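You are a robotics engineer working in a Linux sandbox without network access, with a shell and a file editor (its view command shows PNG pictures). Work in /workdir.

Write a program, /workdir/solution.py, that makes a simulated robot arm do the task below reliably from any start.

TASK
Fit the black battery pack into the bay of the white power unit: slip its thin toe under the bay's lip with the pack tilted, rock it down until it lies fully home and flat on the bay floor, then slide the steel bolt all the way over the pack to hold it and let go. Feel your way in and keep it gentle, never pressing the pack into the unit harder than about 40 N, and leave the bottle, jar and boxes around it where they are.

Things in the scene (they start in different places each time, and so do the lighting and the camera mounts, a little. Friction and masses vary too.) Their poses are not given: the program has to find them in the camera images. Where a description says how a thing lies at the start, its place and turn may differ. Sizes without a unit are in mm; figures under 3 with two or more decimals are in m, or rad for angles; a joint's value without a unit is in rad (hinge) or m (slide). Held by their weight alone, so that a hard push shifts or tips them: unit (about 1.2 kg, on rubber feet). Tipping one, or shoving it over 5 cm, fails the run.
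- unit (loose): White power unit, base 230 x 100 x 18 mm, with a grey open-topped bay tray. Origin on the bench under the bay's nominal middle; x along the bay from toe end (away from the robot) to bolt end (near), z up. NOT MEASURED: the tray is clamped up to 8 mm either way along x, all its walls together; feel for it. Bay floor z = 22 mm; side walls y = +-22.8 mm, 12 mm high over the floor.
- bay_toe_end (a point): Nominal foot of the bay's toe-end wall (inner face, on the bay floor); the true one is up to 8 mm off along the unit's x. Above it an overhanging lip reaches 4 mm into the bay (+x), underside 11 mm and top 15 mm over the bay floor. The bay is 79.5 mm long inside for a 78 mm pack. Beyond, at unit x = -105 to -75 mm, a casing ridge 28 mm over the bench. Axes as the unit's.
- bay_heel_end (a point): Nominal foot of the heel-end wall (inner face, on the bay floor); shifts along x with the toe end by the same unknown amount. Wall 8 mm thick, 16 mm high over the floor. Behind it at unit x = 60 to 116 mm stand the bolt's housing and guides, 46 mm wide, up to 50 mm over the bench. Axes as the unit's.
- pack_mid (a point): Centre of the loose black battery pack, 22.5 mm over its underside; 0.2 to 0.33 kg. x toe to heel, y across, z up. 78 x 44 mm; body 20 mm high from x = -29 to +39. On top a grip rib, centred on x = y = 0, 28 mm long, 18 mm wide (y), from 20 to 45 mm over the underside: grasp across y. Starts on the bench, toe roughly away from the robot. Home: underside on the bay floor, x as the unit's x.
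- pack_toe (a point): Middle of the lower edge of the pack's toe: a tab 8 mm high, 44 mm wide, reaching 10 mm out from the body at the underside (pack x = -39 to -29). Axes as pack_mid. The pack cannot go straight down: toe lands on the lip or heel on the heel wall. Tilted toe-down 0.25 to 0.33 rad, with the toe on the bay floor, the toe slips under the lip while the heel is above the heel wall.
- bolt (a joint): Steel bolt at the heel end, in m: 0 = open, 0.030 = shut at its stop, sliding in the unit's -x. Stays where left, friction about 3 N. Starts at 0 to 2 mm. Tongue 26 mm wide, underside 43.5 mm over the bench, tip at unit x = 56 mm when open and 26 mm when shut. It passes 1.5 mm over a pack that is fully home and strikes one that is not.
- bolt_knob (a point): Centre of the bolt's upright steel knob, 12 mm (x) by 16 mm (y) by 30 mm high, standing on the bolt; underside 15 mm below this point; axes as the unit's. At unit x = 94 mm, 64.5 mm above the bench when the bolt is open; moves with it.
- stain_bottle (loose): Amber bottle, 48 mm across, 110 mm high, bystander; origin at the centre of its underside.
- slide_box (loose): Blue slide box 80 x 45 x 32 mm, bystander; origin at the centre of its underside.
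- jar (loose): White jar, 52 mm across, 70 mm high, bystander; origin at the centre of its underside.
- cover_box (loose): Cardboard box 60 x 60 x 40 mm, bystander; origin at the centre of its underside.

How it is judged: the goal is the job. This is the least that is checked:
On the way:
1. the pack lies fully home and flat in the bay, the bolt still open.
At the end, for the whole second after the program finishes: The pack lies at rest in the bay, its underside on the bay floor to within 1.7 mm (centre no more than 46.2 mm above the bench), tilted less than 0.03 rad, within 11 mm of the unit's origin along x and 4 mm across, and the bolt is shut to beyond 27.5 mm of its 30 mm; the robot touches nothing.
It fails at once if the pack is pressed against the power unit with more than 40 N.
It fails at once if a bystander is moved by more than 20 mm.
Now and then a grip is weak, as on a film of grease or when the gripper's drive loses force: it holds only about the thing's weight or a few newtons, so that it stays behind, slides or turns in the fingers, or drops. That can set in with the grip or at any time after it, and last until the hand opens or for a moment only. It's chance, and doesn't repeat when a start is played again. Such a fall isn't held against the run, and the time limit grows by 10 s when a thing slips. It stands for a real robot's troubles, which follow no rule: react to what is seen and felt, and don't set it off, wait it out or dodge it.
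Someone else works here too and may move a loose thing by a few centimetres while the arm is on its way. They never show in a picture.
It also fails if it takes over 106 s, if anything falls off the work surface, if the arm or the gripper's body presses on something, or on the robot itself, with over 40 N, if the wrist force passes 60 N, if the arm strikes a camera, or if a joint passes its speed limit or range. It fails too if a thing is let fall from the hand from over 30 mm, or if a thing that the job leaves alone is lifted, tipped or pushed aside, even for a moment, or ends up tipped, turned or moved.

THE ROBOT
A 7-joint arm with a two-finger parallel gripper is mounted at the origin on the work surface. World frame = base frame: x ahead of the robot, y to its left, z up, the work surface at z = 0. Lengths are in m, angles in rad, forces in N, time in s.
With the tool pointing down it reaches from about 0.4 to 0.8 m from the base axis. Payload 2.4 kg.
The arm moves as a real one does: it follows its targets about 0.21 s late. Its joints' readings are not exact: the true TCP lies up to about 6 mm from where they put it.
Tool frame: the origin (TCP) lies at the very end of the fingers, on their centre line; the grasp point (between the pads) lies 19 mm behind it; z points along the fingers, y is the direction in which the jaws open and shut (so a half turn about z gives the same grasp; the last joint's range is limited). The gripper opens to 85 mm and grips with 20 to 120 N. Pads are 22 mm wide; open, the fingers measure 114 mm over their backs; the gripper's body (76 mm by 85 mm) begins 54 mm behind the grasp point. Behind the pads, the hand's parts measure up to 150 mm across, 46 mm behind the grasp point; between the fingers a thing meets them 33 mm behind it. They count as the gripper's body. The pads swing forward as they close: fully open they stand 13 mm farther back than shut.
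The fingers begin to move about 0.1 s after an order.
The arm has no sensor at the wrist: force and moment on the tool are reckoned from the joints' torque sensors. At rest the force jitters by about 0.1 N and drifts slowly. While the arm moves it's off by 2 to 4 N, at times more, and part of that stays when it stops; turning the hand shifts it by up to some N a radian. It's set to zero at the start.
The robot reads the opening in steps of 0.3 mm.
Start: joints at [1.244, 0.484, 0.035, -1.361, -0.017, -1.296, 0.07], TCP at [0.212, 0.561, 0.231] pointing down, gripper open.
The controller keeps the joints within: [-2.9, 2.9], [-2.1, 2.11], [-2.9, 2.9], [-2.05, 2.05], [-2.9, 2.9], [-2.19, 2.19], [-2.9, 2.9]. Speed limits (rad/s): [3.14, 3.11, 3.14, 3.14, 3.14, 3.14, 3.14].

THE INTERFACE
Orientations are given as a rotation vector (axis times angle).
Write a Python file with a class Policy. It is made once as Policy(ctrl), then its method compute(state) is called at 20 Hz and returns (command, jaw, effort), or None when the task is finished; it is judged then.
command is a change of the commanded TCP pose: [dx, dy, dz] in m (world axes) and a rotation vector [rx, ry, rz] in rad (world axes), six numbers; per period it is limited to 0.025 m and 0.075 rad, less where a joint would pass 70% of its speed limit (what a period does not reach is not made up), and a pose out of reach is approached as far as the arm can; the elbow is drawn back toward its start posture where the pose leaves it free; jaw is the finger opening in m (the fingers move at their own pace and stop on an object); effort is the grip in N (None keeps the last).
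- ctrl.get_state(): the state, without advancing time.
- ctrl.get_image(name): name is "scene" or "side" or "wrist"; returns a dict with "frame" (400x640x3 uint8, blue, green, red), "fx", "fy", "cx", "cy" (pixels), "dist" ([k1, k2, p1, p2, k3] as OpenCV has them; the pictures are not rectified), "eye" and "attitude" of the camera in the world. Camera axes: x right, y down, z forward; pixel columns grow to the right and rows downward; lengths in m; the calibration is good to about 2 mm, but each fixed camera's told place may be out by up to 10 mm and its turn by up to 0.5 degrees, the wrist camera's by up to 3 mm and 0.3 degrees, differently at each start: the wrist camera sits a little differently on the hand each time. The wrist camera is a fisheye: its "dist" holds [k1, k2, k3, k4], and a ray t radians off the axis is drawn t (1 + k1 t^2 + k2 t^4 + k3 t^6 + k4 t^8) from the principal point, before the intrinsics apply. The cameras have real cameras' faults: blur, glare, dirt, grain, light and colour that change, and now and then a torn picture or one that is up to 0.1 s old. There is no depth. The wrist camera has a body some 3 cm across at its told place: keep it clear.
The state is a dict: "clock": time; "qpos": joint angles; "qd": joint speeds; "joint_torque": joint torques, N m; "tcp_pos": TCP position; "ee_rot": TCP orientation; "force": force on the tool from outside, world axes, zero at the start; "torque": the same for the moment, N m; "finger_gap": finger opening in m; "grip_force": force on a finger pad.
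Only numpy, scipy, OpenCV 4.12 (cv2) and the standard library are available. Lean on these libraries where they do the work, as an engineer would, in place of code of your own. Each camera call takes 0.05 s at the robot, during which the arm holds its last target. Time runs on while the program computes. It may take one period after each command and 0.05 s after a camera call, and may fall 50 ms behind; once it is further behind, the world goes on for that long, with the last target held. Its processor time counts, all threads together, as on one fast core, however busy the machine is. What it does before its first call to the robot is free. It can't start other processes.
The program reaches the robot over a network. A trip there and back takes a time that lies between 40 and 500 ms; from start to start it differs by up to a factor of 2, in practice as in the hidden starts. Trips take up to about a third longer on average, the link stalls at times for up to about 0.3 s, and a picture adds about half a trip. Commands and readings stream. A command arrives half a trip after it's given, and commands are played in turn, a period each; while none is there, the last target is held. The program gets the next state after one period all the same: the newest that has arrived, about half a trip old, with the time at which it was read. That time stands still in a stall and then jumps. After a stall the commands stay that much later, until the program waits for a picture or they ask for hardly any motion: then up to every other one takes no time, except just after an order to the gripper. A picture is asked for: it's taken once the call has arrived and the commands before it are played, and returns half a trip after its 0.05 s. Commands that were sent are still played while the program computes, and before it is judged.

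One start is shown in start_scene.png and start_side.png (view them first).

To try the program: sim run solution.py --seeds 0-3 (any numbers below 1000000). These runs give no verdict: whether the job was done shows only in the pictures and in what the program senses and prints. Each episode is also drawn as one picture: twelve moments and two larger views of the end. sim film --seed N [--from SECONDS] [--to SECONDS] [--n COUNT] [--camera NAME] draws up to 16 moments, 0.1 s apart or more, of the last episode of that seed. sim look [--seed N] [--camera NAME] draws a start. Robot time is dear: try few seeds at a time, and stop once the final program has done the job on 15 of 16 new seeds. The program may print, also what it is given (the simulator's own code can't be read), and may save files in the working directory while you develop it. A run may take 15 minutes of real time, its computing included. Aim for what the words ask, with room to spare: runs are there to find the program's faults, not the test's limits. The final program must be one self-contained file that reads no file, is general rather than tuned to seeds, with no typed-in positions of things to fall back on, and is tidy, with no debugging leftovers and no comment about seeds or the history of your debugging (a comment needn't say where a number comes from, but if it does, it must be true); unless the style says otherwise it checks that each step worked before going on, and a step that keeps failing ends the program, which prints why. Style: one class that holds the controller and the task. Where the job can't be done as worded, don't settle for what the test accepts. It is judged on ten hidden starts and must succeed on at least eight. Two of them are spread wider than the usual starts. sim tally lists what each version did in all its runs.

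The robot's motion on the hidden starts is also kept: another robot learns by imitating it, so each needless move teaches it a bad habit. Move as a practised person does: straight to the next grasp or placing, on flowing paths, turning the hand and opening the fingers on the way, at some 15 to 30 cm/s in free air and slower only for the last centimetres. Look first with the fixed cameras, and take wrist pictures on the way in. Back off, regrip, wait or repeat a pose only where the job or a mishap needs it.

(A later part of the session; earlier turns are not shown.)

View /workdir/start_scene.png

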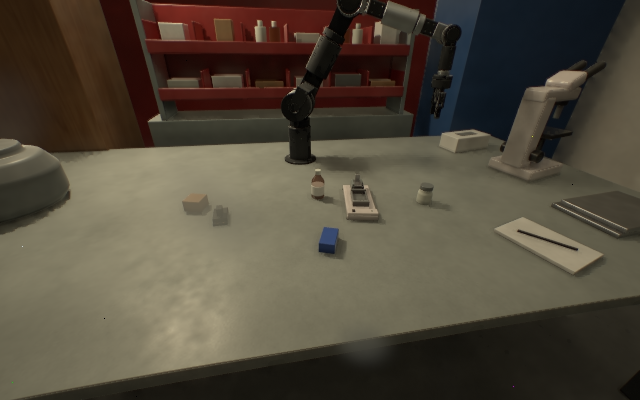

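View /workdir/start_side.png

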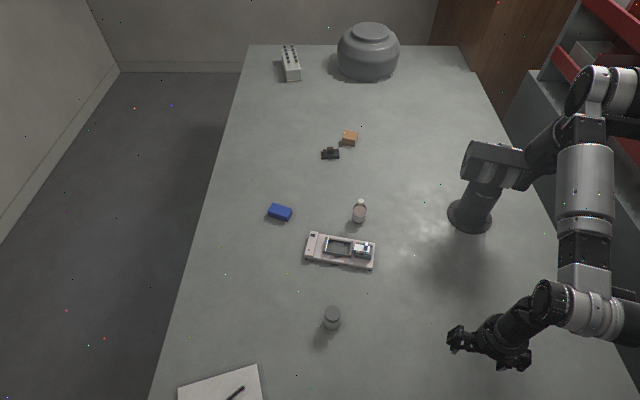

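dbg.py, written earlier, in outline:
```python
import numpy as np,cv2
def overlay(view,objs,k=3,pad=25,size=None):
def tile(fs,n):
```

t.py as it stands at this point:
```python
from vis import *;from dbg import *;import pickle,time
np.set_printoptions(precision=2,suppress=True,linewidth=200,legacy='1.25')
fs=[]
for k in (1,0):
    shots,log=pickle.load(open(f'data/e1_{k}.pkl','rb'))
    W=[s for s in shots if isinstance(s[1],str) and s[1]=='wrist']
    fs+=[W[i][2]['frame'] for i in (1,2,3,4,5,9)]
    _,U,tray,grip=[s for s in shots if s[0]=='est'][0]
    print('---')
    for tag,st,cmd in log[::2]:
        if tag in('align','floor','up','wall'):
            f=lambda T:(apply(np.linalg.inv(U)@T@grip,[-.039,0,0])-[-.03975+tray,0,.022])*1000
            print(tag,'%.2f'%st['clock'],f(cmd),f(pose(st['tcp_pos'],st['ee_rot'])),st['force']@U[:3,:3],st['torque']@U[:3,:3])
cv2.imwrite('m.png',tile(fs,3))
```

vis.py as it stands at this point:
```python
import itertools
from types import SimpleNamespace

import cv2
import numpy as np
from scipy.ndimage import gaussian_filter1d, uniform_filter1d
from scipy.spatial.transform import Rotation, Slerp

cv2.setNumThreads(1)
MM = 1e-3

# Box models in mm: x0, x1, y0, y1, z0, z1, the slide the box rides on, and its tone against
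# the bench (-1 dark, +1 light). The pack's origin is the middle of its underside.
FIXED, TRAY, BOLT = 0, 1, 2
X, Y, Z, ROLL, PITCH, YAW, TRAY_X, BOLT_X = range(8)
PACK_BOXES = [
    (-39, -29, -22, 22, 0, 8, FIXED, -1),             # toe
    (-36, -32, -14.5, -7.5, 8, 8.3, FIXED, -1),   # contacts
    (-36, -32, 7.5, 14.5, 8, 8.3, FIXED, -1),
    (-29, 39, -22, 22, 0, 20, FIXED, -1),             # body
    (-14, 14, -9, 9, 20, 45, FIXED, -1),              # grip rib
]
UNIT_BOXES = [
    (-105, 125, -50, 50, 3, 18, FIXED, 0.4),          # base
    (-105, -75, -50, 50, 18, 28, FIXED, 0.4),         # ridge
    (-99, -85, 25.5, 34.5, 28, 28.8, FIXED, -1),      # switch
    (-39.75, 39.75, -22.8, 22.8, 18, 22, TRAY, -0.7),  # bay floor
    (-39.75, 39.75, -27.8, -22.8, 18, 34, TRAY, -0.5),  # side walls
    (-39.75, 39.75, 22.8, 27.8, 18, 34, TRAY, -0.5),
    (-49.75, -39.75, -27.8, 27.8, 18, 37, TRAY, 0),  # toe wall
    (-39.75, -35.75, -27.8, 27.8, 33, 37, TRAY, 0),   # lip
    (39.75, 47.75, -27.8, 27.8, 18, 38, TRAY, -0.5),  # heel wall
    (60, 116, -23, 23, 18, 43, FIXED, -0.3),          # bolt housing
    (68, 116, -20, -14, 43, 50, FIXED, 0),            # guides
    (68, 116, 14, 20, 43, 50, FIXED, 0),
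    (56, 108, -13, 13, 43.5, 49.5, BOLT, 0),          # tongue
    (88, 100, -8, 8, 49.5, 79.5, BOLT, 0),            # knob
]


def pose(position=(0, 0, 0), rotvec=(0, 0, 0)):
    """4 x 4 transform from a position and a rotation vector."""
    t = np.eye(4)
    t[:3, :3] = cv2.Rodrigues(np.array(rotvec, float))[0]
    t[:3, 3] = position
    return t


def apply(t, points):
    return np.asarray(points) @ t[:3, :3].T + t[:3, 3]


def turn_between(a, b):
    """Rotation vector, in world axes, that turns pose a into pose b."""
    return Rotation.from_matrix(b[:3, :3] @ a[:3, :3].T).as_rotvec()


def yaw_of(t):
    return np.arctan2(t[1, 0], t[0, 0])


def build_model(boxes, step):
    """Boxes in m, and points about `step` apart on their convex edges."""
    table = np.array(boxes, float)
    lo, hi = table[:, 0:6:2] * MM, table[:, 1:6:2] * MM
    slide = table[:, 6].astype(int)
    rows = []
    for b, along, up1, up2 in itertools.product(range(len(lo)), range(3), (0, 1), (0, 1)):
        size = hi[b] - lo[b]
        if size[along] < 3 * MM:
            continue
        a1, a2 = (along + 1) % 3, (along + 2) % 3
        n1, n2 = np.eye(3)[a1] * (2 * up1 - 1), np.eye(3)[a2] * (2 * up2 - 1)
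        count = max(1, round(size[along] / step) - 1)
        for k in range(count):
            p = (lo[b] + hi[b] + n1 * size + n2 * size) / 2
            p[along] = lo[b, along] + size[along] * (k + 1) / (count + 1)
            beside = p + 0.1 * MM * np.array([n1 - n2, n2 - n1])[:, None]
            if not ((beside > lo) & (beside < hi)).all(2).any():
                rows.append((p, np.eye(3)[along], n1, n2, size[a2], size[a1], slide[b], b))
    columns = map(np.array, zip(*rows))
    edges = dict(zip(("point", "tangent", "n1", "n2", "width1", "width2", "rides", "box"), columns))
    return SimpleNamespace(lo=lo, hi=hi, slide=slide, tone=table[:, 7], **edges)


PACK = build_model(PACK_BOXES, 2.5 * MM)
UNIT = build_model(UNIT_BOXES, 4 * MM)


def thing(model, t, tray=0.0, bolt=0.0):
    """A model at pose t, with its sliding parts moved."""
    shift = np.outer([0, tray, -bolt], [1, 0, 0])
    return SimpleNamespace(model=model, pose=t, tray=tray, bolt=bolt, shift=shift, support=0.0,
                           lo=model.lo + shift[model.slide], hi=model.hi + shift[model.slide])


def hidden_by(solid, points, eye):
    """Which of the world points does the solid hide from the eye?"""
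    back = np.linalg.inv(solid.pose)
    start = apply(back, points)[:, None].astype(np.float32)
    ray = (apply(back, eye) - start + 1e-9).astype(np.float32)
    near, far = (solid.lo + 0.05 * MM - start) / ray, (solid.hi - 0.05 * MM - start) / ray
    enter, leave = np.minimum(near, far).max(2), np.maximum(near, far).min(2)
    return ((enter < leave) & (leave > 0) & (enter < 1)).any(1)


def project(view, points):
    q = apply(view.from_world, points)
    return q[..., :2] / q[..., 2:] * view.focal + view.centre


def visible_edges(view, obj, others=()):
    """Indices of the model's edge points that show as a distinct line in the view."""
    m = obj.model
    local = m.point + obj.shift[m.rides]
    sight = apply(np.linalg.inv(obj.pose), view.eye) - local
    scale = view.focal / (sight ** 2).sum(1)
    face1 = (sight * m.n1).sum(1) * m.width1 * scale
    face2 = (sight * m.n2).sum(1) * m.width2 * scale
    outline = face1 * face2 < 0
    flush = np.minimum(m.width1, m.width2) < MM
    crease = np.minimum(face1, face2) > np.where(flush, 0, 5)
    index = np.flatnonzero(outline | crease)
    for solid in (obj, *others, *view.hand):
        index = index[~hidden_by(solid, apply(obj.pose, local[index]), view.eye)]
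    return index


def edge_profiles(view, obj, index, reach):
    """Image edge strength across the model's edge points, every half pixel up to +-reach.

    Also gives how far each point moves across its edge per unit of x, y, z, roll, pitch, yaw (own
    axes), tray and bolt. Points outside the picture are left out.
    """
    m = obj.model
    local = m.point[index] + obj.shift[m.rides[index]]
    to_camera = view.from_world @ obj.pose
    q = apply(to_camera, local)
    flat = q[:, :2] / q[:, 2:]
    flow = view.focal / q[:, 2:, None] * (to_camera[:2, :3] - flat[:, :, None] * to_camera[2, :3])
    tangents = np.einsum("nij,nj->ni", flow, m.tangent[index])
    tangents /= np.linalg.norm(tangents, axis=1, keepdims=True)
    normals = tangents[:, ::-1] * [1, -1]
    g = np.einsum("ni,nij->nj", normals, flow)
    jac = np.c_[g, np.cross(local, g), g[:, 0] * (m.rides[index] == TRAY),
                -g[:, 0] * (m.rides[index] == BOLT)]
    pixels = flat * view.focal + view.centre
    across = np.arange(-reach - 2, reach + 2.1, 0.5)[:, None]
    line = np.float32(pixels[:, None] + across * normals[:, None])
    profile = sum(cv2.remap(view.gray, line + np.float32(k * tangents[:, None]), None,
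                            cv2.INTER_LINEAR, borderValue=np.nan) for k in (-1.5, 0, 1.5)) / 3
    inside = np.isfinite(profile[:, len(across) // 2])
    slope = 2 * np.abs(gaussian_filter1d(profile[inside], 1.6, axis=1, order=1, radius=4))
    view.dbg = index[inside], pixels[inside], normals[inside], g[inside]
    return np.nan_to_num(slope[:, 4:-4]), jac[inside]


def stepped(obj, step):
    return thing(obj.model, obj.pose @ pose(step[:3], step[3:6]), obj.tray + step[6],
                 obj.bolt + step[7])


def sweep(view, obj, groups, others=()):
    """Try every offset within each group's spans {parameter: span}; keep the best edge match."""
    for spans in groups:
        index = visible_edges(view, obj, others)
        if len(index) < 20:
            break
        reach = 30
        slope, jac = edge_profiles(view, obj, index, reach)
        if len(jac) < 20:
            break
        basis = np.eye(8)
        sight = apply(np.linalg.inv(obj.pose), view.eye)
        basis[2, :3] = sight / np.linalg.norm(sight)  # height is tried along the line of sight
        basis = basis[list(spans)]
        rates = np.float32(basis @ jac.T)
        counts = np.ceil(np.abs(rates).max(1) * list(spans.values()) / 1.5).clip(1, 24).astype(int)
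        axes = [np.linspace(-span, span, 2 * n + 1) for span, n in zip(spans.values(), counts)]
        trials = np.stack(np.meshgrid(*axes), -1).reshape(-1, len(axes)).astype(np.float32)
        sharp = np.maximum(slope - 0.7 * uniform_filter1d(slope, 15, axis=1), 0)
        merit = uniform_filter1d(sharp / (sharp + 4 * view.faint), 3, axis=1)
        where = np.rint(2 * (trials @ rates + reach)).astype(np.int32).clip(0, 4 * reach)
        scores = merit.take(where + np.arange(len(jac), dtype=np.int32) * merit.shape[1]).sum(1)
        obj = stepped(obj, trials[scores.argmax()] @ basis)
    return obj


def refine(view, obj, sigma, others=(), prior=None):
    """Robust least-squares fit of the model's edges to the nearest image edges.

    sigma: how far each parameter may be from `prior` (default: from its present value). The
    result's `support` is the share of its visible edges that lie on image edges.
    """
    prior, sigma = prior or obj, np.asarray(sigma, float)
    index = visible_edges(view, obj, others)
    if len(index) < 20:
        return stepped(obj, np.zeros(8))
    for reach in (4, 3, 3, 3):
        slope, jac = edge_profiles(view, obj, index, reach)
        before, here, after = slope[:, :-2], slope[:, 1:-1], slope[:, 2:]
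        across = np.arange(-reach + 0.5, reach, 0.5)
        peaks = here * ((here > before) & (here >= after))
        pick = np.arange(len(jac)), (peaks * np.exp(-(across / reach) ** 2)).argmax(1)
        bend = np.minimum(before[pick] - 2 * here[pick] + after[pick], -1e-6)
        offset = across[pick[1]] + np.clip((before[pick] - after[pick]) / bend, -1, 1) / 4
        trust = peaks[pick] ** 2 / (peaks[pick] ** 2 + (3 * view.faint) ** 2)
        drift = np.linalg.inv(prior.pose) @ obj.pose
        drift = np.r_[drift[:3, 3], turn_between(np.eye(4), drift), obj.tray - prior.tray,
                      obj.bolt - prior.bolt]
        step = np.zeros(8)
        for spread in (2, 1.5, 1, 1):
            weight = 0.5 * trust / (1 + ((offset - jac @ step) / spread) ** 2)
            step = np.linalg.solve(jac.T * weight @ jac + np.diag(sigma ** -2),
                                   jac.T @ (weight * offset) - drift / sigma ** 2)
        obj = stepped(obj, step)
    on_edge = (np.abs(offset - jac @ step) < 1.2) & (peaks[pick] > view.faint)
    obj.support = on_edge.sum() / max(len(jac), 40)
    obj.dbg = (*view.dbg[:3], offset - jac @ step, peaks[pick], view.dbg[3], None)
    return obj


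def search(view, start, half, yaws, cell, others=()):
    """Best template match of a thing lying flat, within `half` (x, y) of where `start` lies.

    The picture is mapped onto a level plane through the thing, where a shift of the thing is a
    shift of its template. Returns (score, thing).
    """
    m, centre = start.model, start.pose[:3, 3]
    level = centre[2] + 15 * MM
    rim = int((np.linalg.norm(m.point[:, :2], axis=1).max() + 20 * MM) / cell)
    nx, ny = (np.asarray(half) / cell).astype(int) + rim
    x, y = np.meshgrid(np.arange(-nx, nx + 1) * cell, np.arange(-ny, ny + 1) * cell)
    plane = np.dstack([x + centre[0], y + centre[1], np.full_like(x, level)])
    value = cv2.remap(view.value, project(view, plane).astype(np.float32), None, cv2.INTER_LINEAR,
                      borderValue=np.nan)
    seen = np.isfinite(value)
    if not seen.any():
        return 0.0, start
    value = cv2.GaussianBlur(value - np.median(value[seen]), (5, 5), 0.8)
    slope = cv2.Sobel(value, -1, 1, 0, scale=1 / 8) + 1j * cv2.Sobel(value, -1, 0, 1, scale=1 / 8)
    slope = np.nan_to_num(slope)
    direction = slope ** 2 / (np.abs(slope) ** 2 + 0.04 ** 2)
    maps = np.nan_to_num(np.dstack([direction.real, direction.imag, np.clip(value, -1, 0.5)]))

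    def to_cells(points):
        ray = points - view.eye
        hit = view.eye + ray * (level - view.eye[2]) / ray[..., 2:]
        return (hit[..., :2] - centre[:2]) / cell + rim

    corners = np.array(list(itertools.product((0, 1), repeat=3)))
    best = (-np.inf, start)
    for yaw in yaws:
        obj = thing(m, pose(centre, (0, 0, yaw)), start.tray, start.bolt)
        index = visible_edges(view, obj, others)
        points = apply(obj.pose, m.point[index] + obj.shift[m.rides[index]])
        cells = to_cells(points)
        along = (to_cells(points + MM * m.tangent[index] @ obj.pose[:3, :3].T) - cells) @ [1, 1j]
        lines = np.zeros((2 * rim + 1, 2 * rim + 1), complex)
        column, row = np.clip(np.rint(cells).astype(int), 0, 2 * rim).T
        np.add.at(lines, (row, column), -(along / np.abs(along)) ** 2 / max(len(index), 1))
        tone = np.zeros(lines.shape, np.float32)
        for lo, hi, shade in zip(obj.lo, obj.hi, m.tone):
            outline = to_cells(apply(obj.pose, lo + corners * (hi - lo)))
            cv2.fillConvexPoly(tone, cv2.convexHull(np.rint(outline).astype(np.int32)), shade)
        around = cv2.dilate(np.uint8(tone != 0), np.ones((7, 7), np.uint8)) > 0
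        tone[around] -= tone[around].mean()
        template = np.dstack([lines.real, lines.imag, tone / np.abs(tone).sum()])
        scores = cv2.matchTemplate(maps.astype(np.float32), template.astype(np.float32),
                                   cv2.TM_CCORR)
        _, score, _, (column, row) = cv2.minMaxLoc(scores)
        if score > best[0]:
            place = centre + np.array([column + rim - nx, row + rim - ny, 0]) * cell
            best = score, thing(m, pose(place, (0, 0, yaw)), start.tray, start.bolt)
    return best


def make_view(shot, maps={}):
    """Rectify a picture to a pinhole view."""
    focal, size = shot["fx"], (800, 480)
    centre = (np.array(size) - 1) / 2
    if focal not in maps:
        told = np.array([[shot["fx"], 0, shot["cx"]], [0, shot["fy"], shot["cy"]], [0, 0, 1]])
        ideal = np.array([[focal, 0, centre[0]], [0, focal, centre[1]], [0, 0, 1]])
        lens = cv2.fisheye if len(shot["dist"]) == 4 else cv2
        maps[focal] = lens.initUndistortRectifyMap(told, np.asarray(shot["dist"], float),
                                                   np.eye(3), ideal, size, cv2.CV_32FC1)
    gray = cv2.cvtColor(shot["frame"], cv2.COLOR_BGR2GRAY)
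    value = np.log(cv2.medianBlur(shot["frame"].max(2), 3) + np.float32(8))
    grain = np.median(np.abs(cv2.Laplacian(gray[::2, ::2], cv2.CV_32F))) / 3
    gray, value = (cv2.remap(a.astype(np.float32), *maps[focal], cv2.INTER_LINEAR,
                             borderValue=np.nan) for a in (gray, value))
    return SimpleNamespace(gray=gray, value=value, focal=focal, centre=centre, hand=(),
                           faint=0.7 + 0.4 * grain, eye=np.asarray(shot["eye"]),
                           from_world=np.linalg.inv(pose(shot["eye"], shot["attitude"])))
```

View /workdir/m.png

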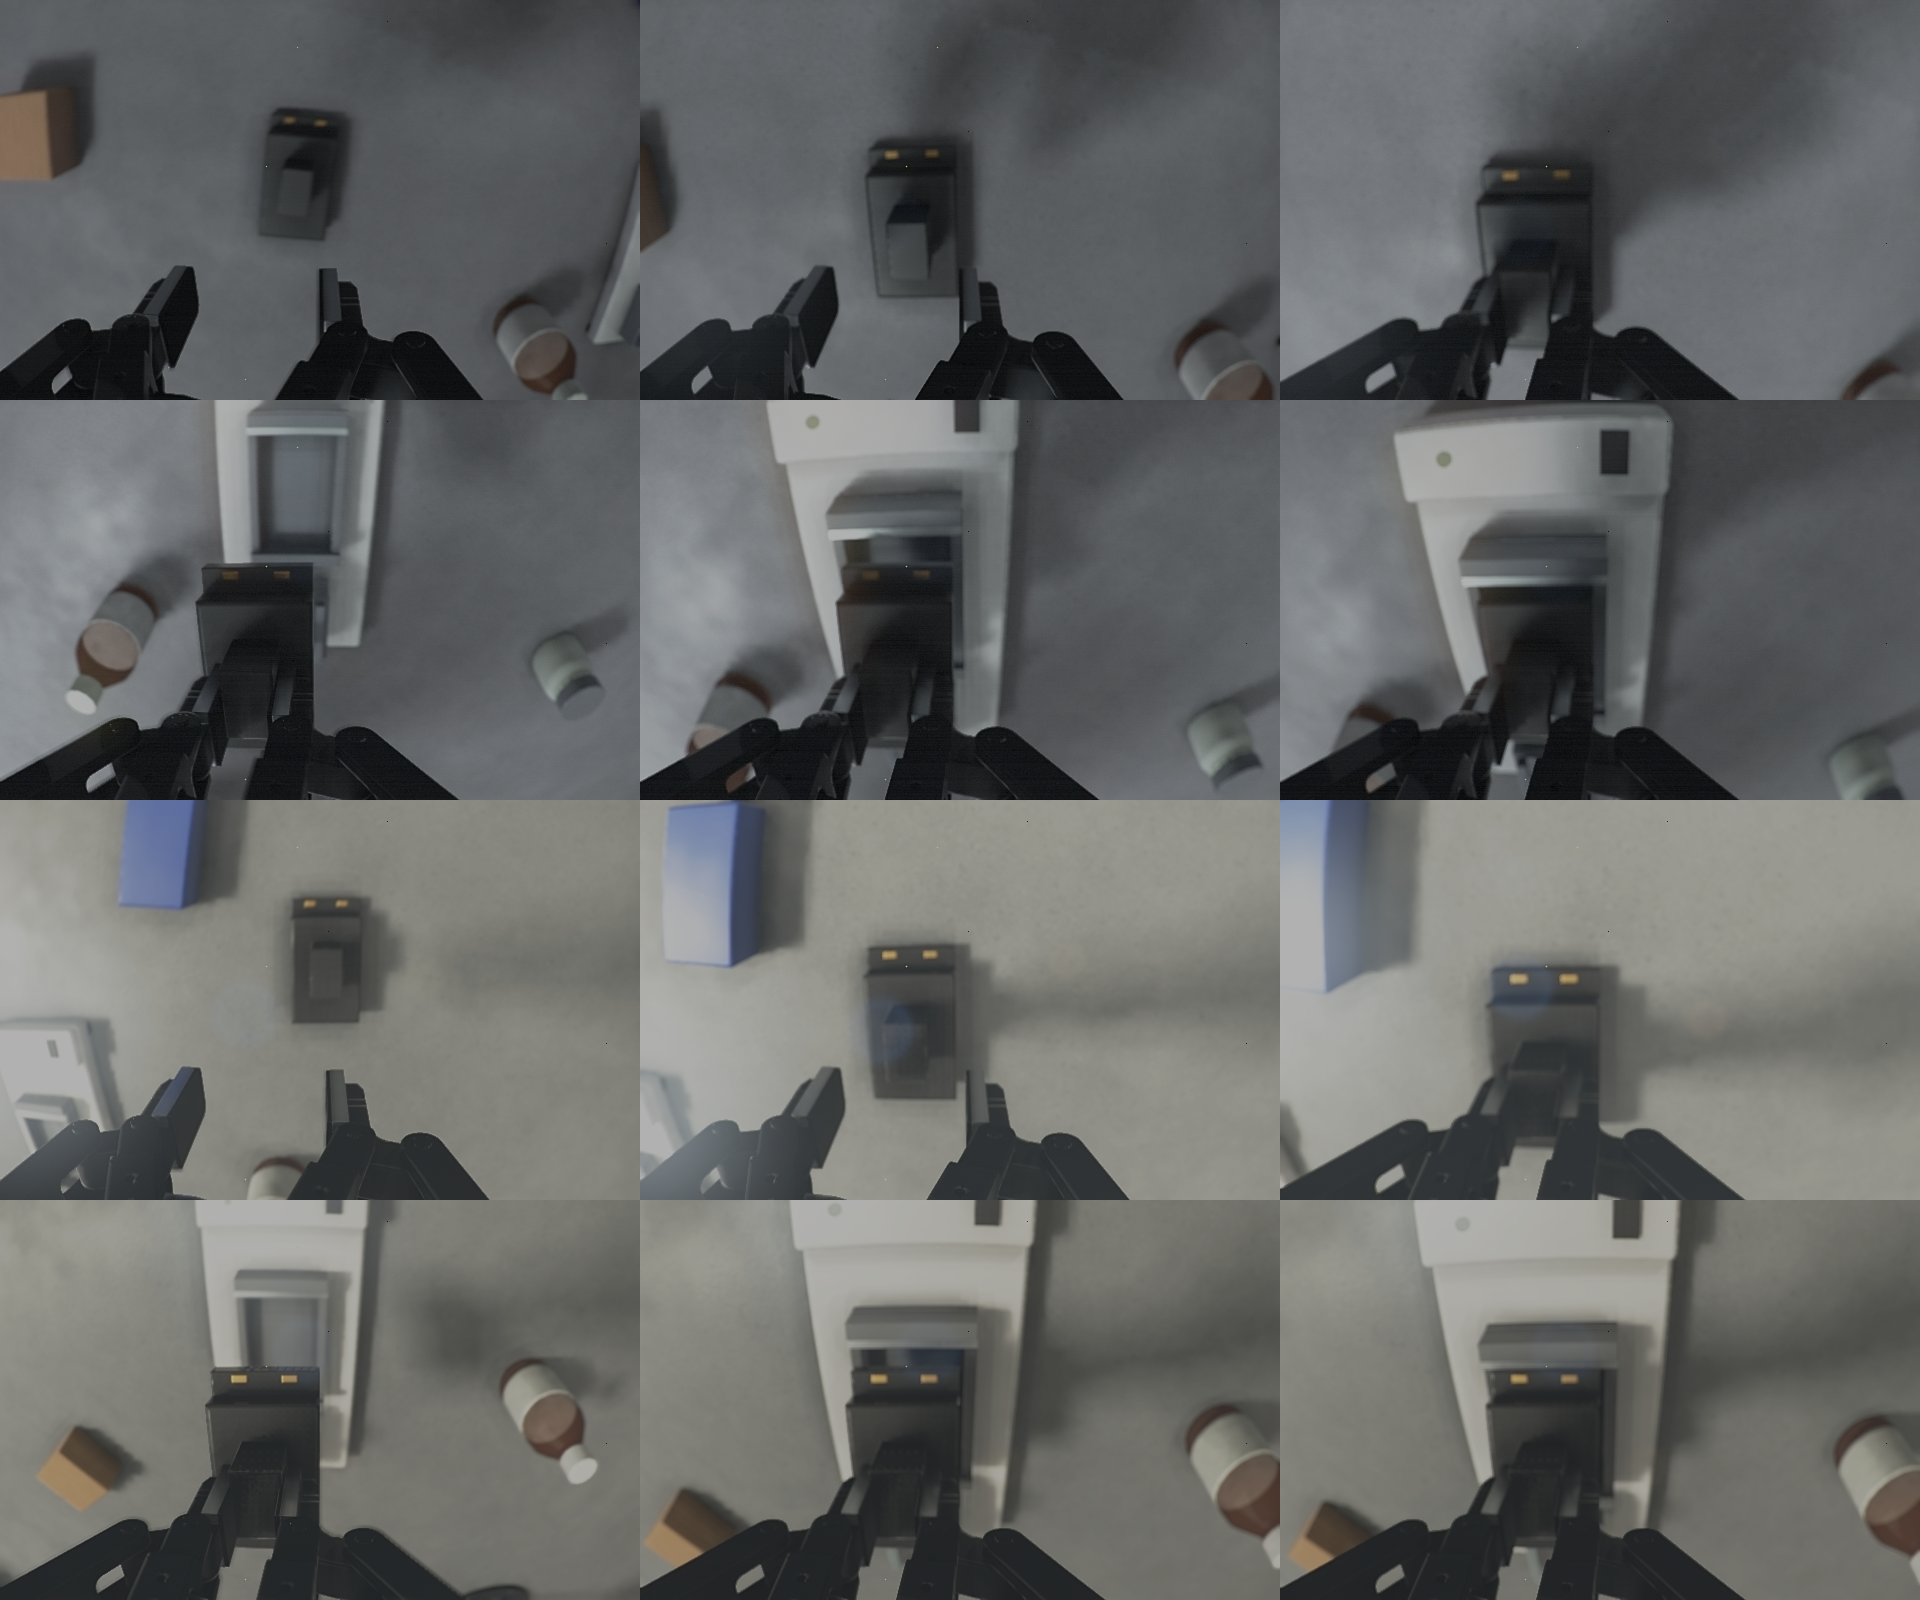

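```bash
cd /workdir; cat > t.py <<'E'
from vis import *;from dbg import *;import pickle,time
fs=[]
for k in (1,0):
    shots,log=pickle.load(open(f'data/e1_{k}.pkl','rb'))
    W=[s for s in shots if isinstance(s[1],str) and s[1]=='wrist']
    for i in (2,3,4,5):
        f=W[i][2]['frame'][130:310,185:345].astype('f4');f=np.clip(f/np.percentile(f,90),0,1)**.7*255
        fs.append(cv2.resize(f,None,fx=3,fy=3,interpolation=cv2.INTER_CUBIC).clip(0,255).astype('u1'))
cv2.imwrite('m.png',tile(fs,4))
E
python3 t.py
```

View /workdir/m.png

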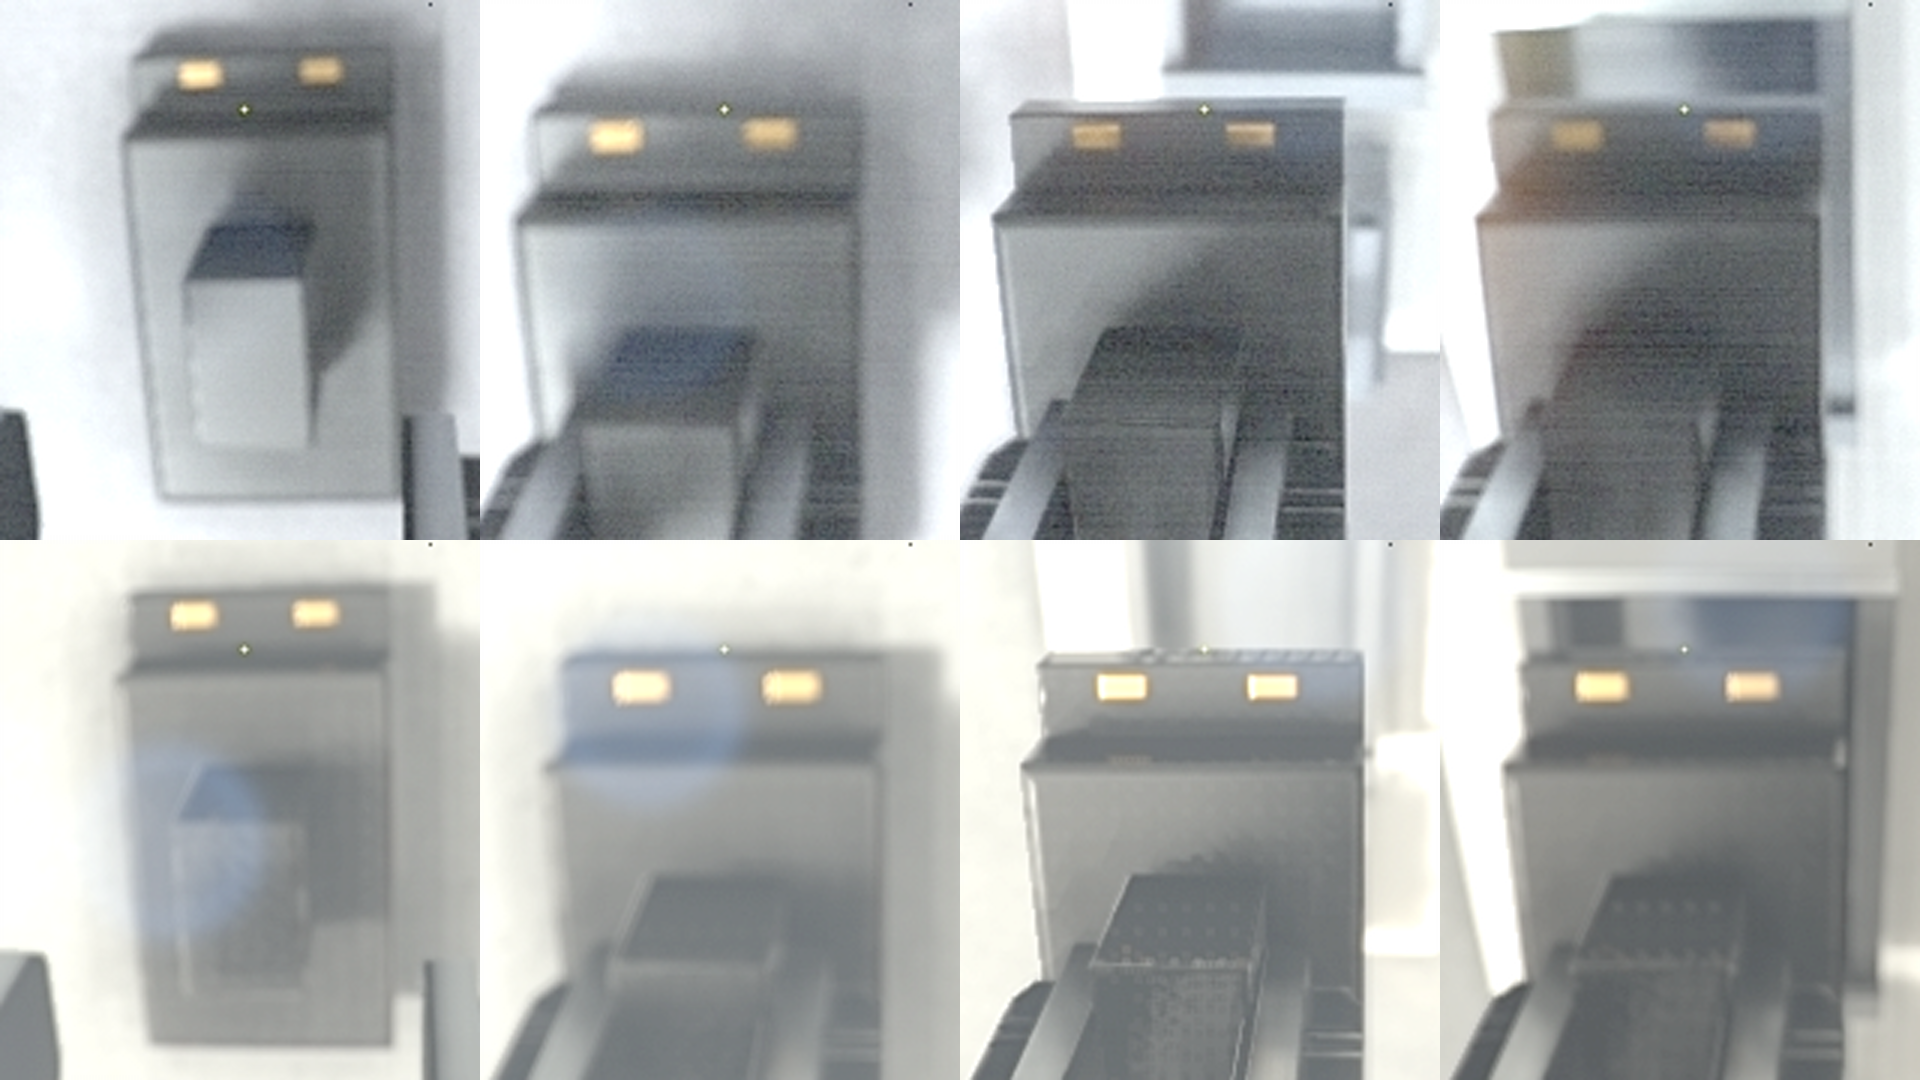

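```bash
cd /workdir; cat > patch.py <<'E'
s=open('vis.py').read()
s=s.replace("-36, -32, -14.5, -7.5, 8, 8.3","-37.3, -33.7, -13.4, -6.6, 8, 8.3").replace("-36, -32, 7.5, 14.5","-37.3, -33.7, 6.6, 13.4")
s=s.replace("count = max(1, round(size[along] / step) - 1)","""marking = size[2] < MM
        count = 6 if marking else max(1, round(size[along] / step) - 1)""")
s=s.replace("p[along] = lo[b, along] + size[along] * (k + 1) / (count + 1)","p[along] += size[along] * ((k + 1) / (count + 1) - 0.5) * (0.6 if marking else 1)")
s=s.replace("(-99, -85, 25.5, 34.5, 28, 28.8","(-99, -85, 25, 34, 28, 28.8")
open('vis.py','w').write(s)
E
python3 patch.py
cat > t.py <<'E'
exec(open('vis.py').read()+open('exp1.py').read());from dbg import *;import pickle,time
np.set_printoptions(precision=2,suppress=True,linewidth=200,legacy='1.25')
fs=[];U=[];P=[];H=[]
for k in (1,0):
    shots,log=pickle.load(open(f'data/e1_{k}.pkl','rb'))
    W=[s for s in shots if isinstance(s[1],str) and s[1]=='wrist']
    _,U0,tray,grip=[s for s in shots if s[0]=='est'][0]
    mount=make_view(W[0][2]).from_world@pose(W[0][3]['tcp_pos'],W[0][3]['ee_rot'])
    grip=pose((0,0,.026))@FLIP
    def view(i):
        v=make_view(W[i][2]);v.tool=np.linalg.inv(v.from_world)@mount;lo,hi=hand_model(W[i][3]['finger_gap']); v.hand=[SimpleNamespace(pose=v.tool,lo=lo,hi=hi)];return v
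    for i in (1,2):
        v=view(i);p=thing(PACK,level(W[3][4]@grip))
        p=sweep(v,p,[{Y:.006,YAW:.15},{X:.005,Y:.002,Z:.008},{Y:.002,YAW:.04,Z:.004}])
        p=refine(v,p,[.02,.02,.006,.006,.006,.1,1,1]);print('bench %.2f'%p.support,p.pose[:3,3]*1000,'%.3f'%yaw_of(p.pose));P.append(p);fs.append(overlay(v,[p],size=(380,420)))
    for i in range(3,10):
        v=view(i);u=thing(UNIT,U0,tray)
        p=thing(PACK,v.tool@grip)
        if i<8:p=sweep(v,p,[{Y:.004,X:.005,Z:.005}],[u])
        p=refine(v,p,[.003,.003,.003,.004,.01 if i<8 else .04,.004,1,1],[u]); grip=np.linalg.inv(v.tool)@p.pose
        print(W[i][0],' grip %.2f'%p.support,(grip[:3,3]*1000).round(1),turn_between(FLIP,grip)*1000,end=' ');H.append(p)
        if i>3:
            u=sweep(v,u,[{Y:.003,X:.004,Z:.004},{X:.002,TRAY_X:.003}],[p])
            u=refine(v,u,[.02,.02,.006,.006,.006,.1,.006,.002],[p]);U.append(u)
            print('unit %.2f'%u.support,u.pose[:3,3]*1000,'%.3f %.1f'%(yaw_of(u.pose),u.tray*1000),'toe',(apply(np.linalg.inv(u.pose)@p.pose,[-.039,0,0])-[-.03975+u.tray,0,.022])*1000,end='')
        print()
        if i!=6 and i!=7:fs.append(overlay(v,[p,u],size=(380,420)))
cv2.imwrite('m.png',tile(fs,5));edge_res(P);print();edge_res(H);print();edge_res(U)
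E
python3 t.py
```

View /workdir/m.png

```text
bench 0.67 [467.28 242.31   1.63] -2.931
bench 0.60 [461.89 243.59  -8.23] -2.922
close  grip 0.68 [ 3.2 -1.9 23.1] [ 1.34 -1.37 -0.32] 
u1  grip 0.62 [ 2.6 -1.9 24.1] [ 3.59  2.51 -1.44] unit 0.91 [542.08 -80.29  -2.99] -2.883 -6.6 toe [ 39.3  -11.31  99.12]
u2  grip 0.67 [ 2.6 -2.2 25.3] [ 4.99  2.67 -2.09] unit 0.78 [542.56 -78.89  -2.38] -2.873 -5.8 toe [12.33  1.22 21.02]
u2  grip 0.65 [ 2.6 -2.1 25.1] [ 6.86  6.37 -3.07] unit 0.80 [542.58 -78.85  -2.23] -2.872 -5.7 toe [11.68  1.28 20.83]
align  grip 0.62 [ 2.9 -1.9 24.3] [ 7.76  8.67 -3.58] unit 0.75 [542.56 -78.86  -2.49] -2.872 -5.7 toe [ 7.07  0.02 17.11]
floor  grip 0.57 [ 3.7 -1.8 23.8] [ 8.26 13.61 -4.11] unit 0.74 [542.47 -78.86  -2.54] -2.873 -5.2 toe [ 5.71  0.19 -1.62]
wall  grip 0.34 [ 2.5 -1.9 24.7] [ 8.74  7.52 -4.58] unit 0.72 [541.99 -79.    -2.59] -2.871 -5.4 toe [1.5  0.27 1.11]
bench 0.75 [606.86 -88.3    1.11] 2.873
bench 0.80 [605.71 -87.34  -2.73] 2.888
close  grip 0.76 [ 0.8  0.9 25.7] [ 0.21 -2.32 -0.45] 
u1  grip 0.74 [ 0.3  1.  26.6] [ 1.71 -6.37 -2.51] unit 0.82 [520.41 177.15  -2.6 ] 2.915 -0.5 toe [  5.02   0.35 100.84]
u2  grip 0.70 [ 0.7  1.1 26.5] [ 3.51 -5.84 -5.04] unit 0.78 [521.94 176.07  -2.72] 2.899 -1.0 toe [13.44 -1.7  23.45]
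u2  grip 0.73 [ 0.7  1.1 26.4] [ 5.09 -5.71 -7.18] unit 0.78 [521.93 176.06  -2.8 ] 2.899 -1.0 toe [13.45 -1.6  23.24]
align  grip 0.73 [ 0.8  1.  26.5] [ 6.18 -1.71 -7.58] unit 0.74 [521.81 176.16  -2.7 ] 2.898 -2.0 toe [11.57 -1.63 12.98]
floor  grip 0.74 [ 1.   1.2 27.1] [ 6.69 37.35 -7.73] unit 0.76 [521.82 176.18  -2.57] 2.898 -2.2 toe [11.88 -1.09  8.06]
wall  grip 0.56 [ 1.9  1.2 27.7] [ 6.62 69.23 -7.12] unit 0.77 [523.6  176.93  -2.62] 2.900 -2.1 toe [ 9.8  -1.38 12.58]
(0, (-1, -1, 0)) 5 out mm -0.47 mad 0.13 str 8.1
(0, (-1, 0, -1)) 49 out mm 0.01 mad 0.29 str 7.6
(0, (0, -1, 1)) 12 out mm -0.73 mad 0.58 str 7.3
(0, (0, 1, -1)) 6 out mm 0.78 mad 0.51 str 3.1
(1, (-1, 0, 1)) 24 out mm 0.10 mad 0.36 str 16.6
(1, (0, -1, 1)) 22 out mm -0.07 mad 0.26 str 16.1
(1, (0, 1, 1)) 21 out mm 0.05 mad 0.08 str 11.4
(1, (1, 0, 1)) 18 out mm -0.10 mad 0.13 str 15.9
(2, (-1, 0, 1)) 24 out mm 0.15 mad 0.26 str 12.7
(2, (0, -1, 1)) 19 out mm 0.01 mad 0.07 str 16.4
(2, (0, 1, 1)) 18 out mm -0.08 mad 0.06 str 11.1
(2, (1, 0, 1)) 18 out mm -0.24 mad 0.07 str 15.9
(3, (-1, -1, 0)) 16 out mm -0.75 mad 0.11 str 8.5
(3, (-1, 0, 1)) 51 out mm -0.23 mad 0.65 str 5.0
(3, (-1, 1, 0)) 6 out mm -0.11 mad 0.02 str 2.3
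(3, (0, -1, 1)) 89 out mm 0.03 mad 0.19 str 5.6
(3, (0, 1, -1)) 41 out mm -0.14 mad 0.26 str 3.9
(3, (0, 1, 1)) 29 out mm -0.24 mad 0.17 str 4.4
(3, (1, 0, 1)) 60 out mm 0.10 mad 0.13 str 9.1
(3, (1, 1, 0)) 4 out mm -0.18 mad 0.21 str 6.3
(4, (-1, -1, 0)) 32 out mm -0.68 mad 0.39 str 5.3
(4, (-1, 0, 1)) 24 out mm -0.17 mad 0.10 str 5.7
(4, (0, -1, 1)) 25 out mm 0.17 mad 0.25 str 2.7
(4, (0, 1, 1)) 22 out mm -0.36 mad 0.14 str 4.2
(4, (1, 0, 1)) 13 out mm -0.67 mad 0.29 str 2.2
(4, (1, 1, 0)) 17 out mm -0.22 mad 0.28 str 4.3

(0, (-1, -1, 0)) 21 out mm -0.13 mad 0.06 str 11.3
(0, (-1, 0, -1)) 147 out mm -0.07 mad 0.15 str 6.7
(0, (-1, 0, 1)) 20 out mm 0.75 mad 0.05 str 8.4
(0, (-1, 1, 0)) 6 out mm 0.18 mad 0.04 str 3.5
(0, (0, -1, 1)) 31 out mm -0.00 mad 0.41 str 14.5
(0, (0, 1, -1)) 18 out mm 0.12 mad 0.06 str 4.7
(0, (0, 1, 1)) 15 out mm 0.01 mad 0.05 str 3.4
(1, (-1, 0, 1)) 72 out mm 0.10 mad 0.07 str 17.3
(1, (0, -1, 1)) 72 out mm 0.03 mad 0.14 str 18.1
(1, (0, 1, 1)) 72 out mm -0.35 mad 0.17 str 13.3
(1, (1, 0, 1)) 78 out mm -0.16 mad 0.14 str 19.7
(2, (-1, 0, 1)) 72 out mm 0.01 mad 0.18 str 15.2
(2, (0, -1, 1)) 72 out mm -0.19 mad 0.20 str 16.3
(2, (0, 1, 1)) 72 out mm -0.13 mad 0.13 str 12.2
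(2, (1, 0, 1)) 73 out mm -0.20 mad 0.16 str 15.8
(3, (-1, -1, 0)) 47 out mm -0.29 mad 0.12 str 19.1
(3, (-1, 0, 1)) 115 out mm -0.21 mad 0.39 str 3.4
(3, (-1, 1, 0)) 16 out mm 0.06 mad 0.06 str 3.6
(3, (0, -1, 1)) 98 out mm 0.05 mad 0.07 str 17.3
(3, (0, 1, -1)) 89 out mm -0.13 mad 0.15 str 6.0
(3, (0, 1, 1)) 35 out mm 0.29 mad 0.46 str 3.6
(4, (-1, -1, 0)) 98 out mm -0.40 mad 0.16 str 4.6
(4, (-1, 0, 1)) 14 out mm 0.22 mad 0.14 str 2.7
(4, (-1, 1, 0)) 11 out mm 0.18 mad 0.10 str 2.3
(4, (0, -1, 1)) 5 out mm 0.17 mad 0.19 str 2.5
(4, (0, 1, 1)) 5 out mm 0.13 mad 0.12 str 4.1

(0, (-1, 0, -1)) 24 out mm -0.07 mad 0.13 str 6.3
(0, (0, -1, 1)) 319 out mm -0.02 mad 0.05 str 14.0
(0, (0, 1, 1)) 404 out mm -0.01 mad 0.10 str 11.3
(0, (1, 0, 1)) 9 out mm 0.01 mad 0.17 str 15.0
(1, (0, -1, 1)) 69 out mm 0.05 mad 0.06 str 9.5
(1, (0, 1, 1)) 58 out mm -0.15 mad 0.07 str 12.6
(1, (1, 0, 1)) 235 out mm -0.01 mad 0.11 str 3.0
(2, (-1, 0, 1)) 18 out mm 0.04 mad 0.05 str 12.8
(2, (0, -1, 1)) 55 out mm -0.44 mad 0.21 str 20.1
(2, (0, 1, 1)) 25 out mm 0.79 mad 0.05 str 14.7
(4, (0, -1, 1)) 85 out mm -0.07 mad 0.22 str 9.7
(4, (0, 1, 1)) 15 out mm -0.68 mad 0.06 str 8.7
(5, (0, -1, 1)) 53 out mm 0.40 mad 0.19 str 4.7
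(5, (0, 1, 1)) 175 out mm 0.04 mad 0.06 str 6.7
(6, (-1, -1, 0)) 20 out mm -0.41 mad 0.13 str 14.6
(6, (-1, 0, 1)) 89 out mm 0.02 mad 0.09 str 11.6
(6, (-1, 1, 0)) 28 out mm 0.11 mad 0.08 str 4.5
(6, (0, -1, 1)) 17 out mm 0.39 mad 0.59 str 8.3
(6, (0, 1, 1)) 18 out mm 0.07 mad 0.26 str 3.7
(7, (0, -1, 1)) 8 out mm 0.55 mad 0.06 str 9.6
(7, (0, 1, 1)) 9 out mm -0.27 mad 0.29 str 3.1
(7, (1, 0, 1)) 81 out mm -0.09 mad 0.27 str 11.0
(8, (-1, 0, 1)) 13 out mm -0.23 mad 0.20 str 11.8
(8, (-1, 1, 0)) 5 out mm -0.05 mad 0.09 str 10.3
(8, (0, 1, 1)) 4 out mm -0.09 mad 0.21 str 14.3
(9, (-1, 1, 0)) 5 out mm -0.64 mad 0.18 str 6.5
(9, (0, 1, 1)) 11 out mm 0.11 mad 0.05 str 9.3
(11, (0, 1, 1)) 8 out mm -0.36 mad 0.08 str 4.3
(12, (0, 1, 1)) 11 out mm -0.67 mad 0.23 str 17.6
```

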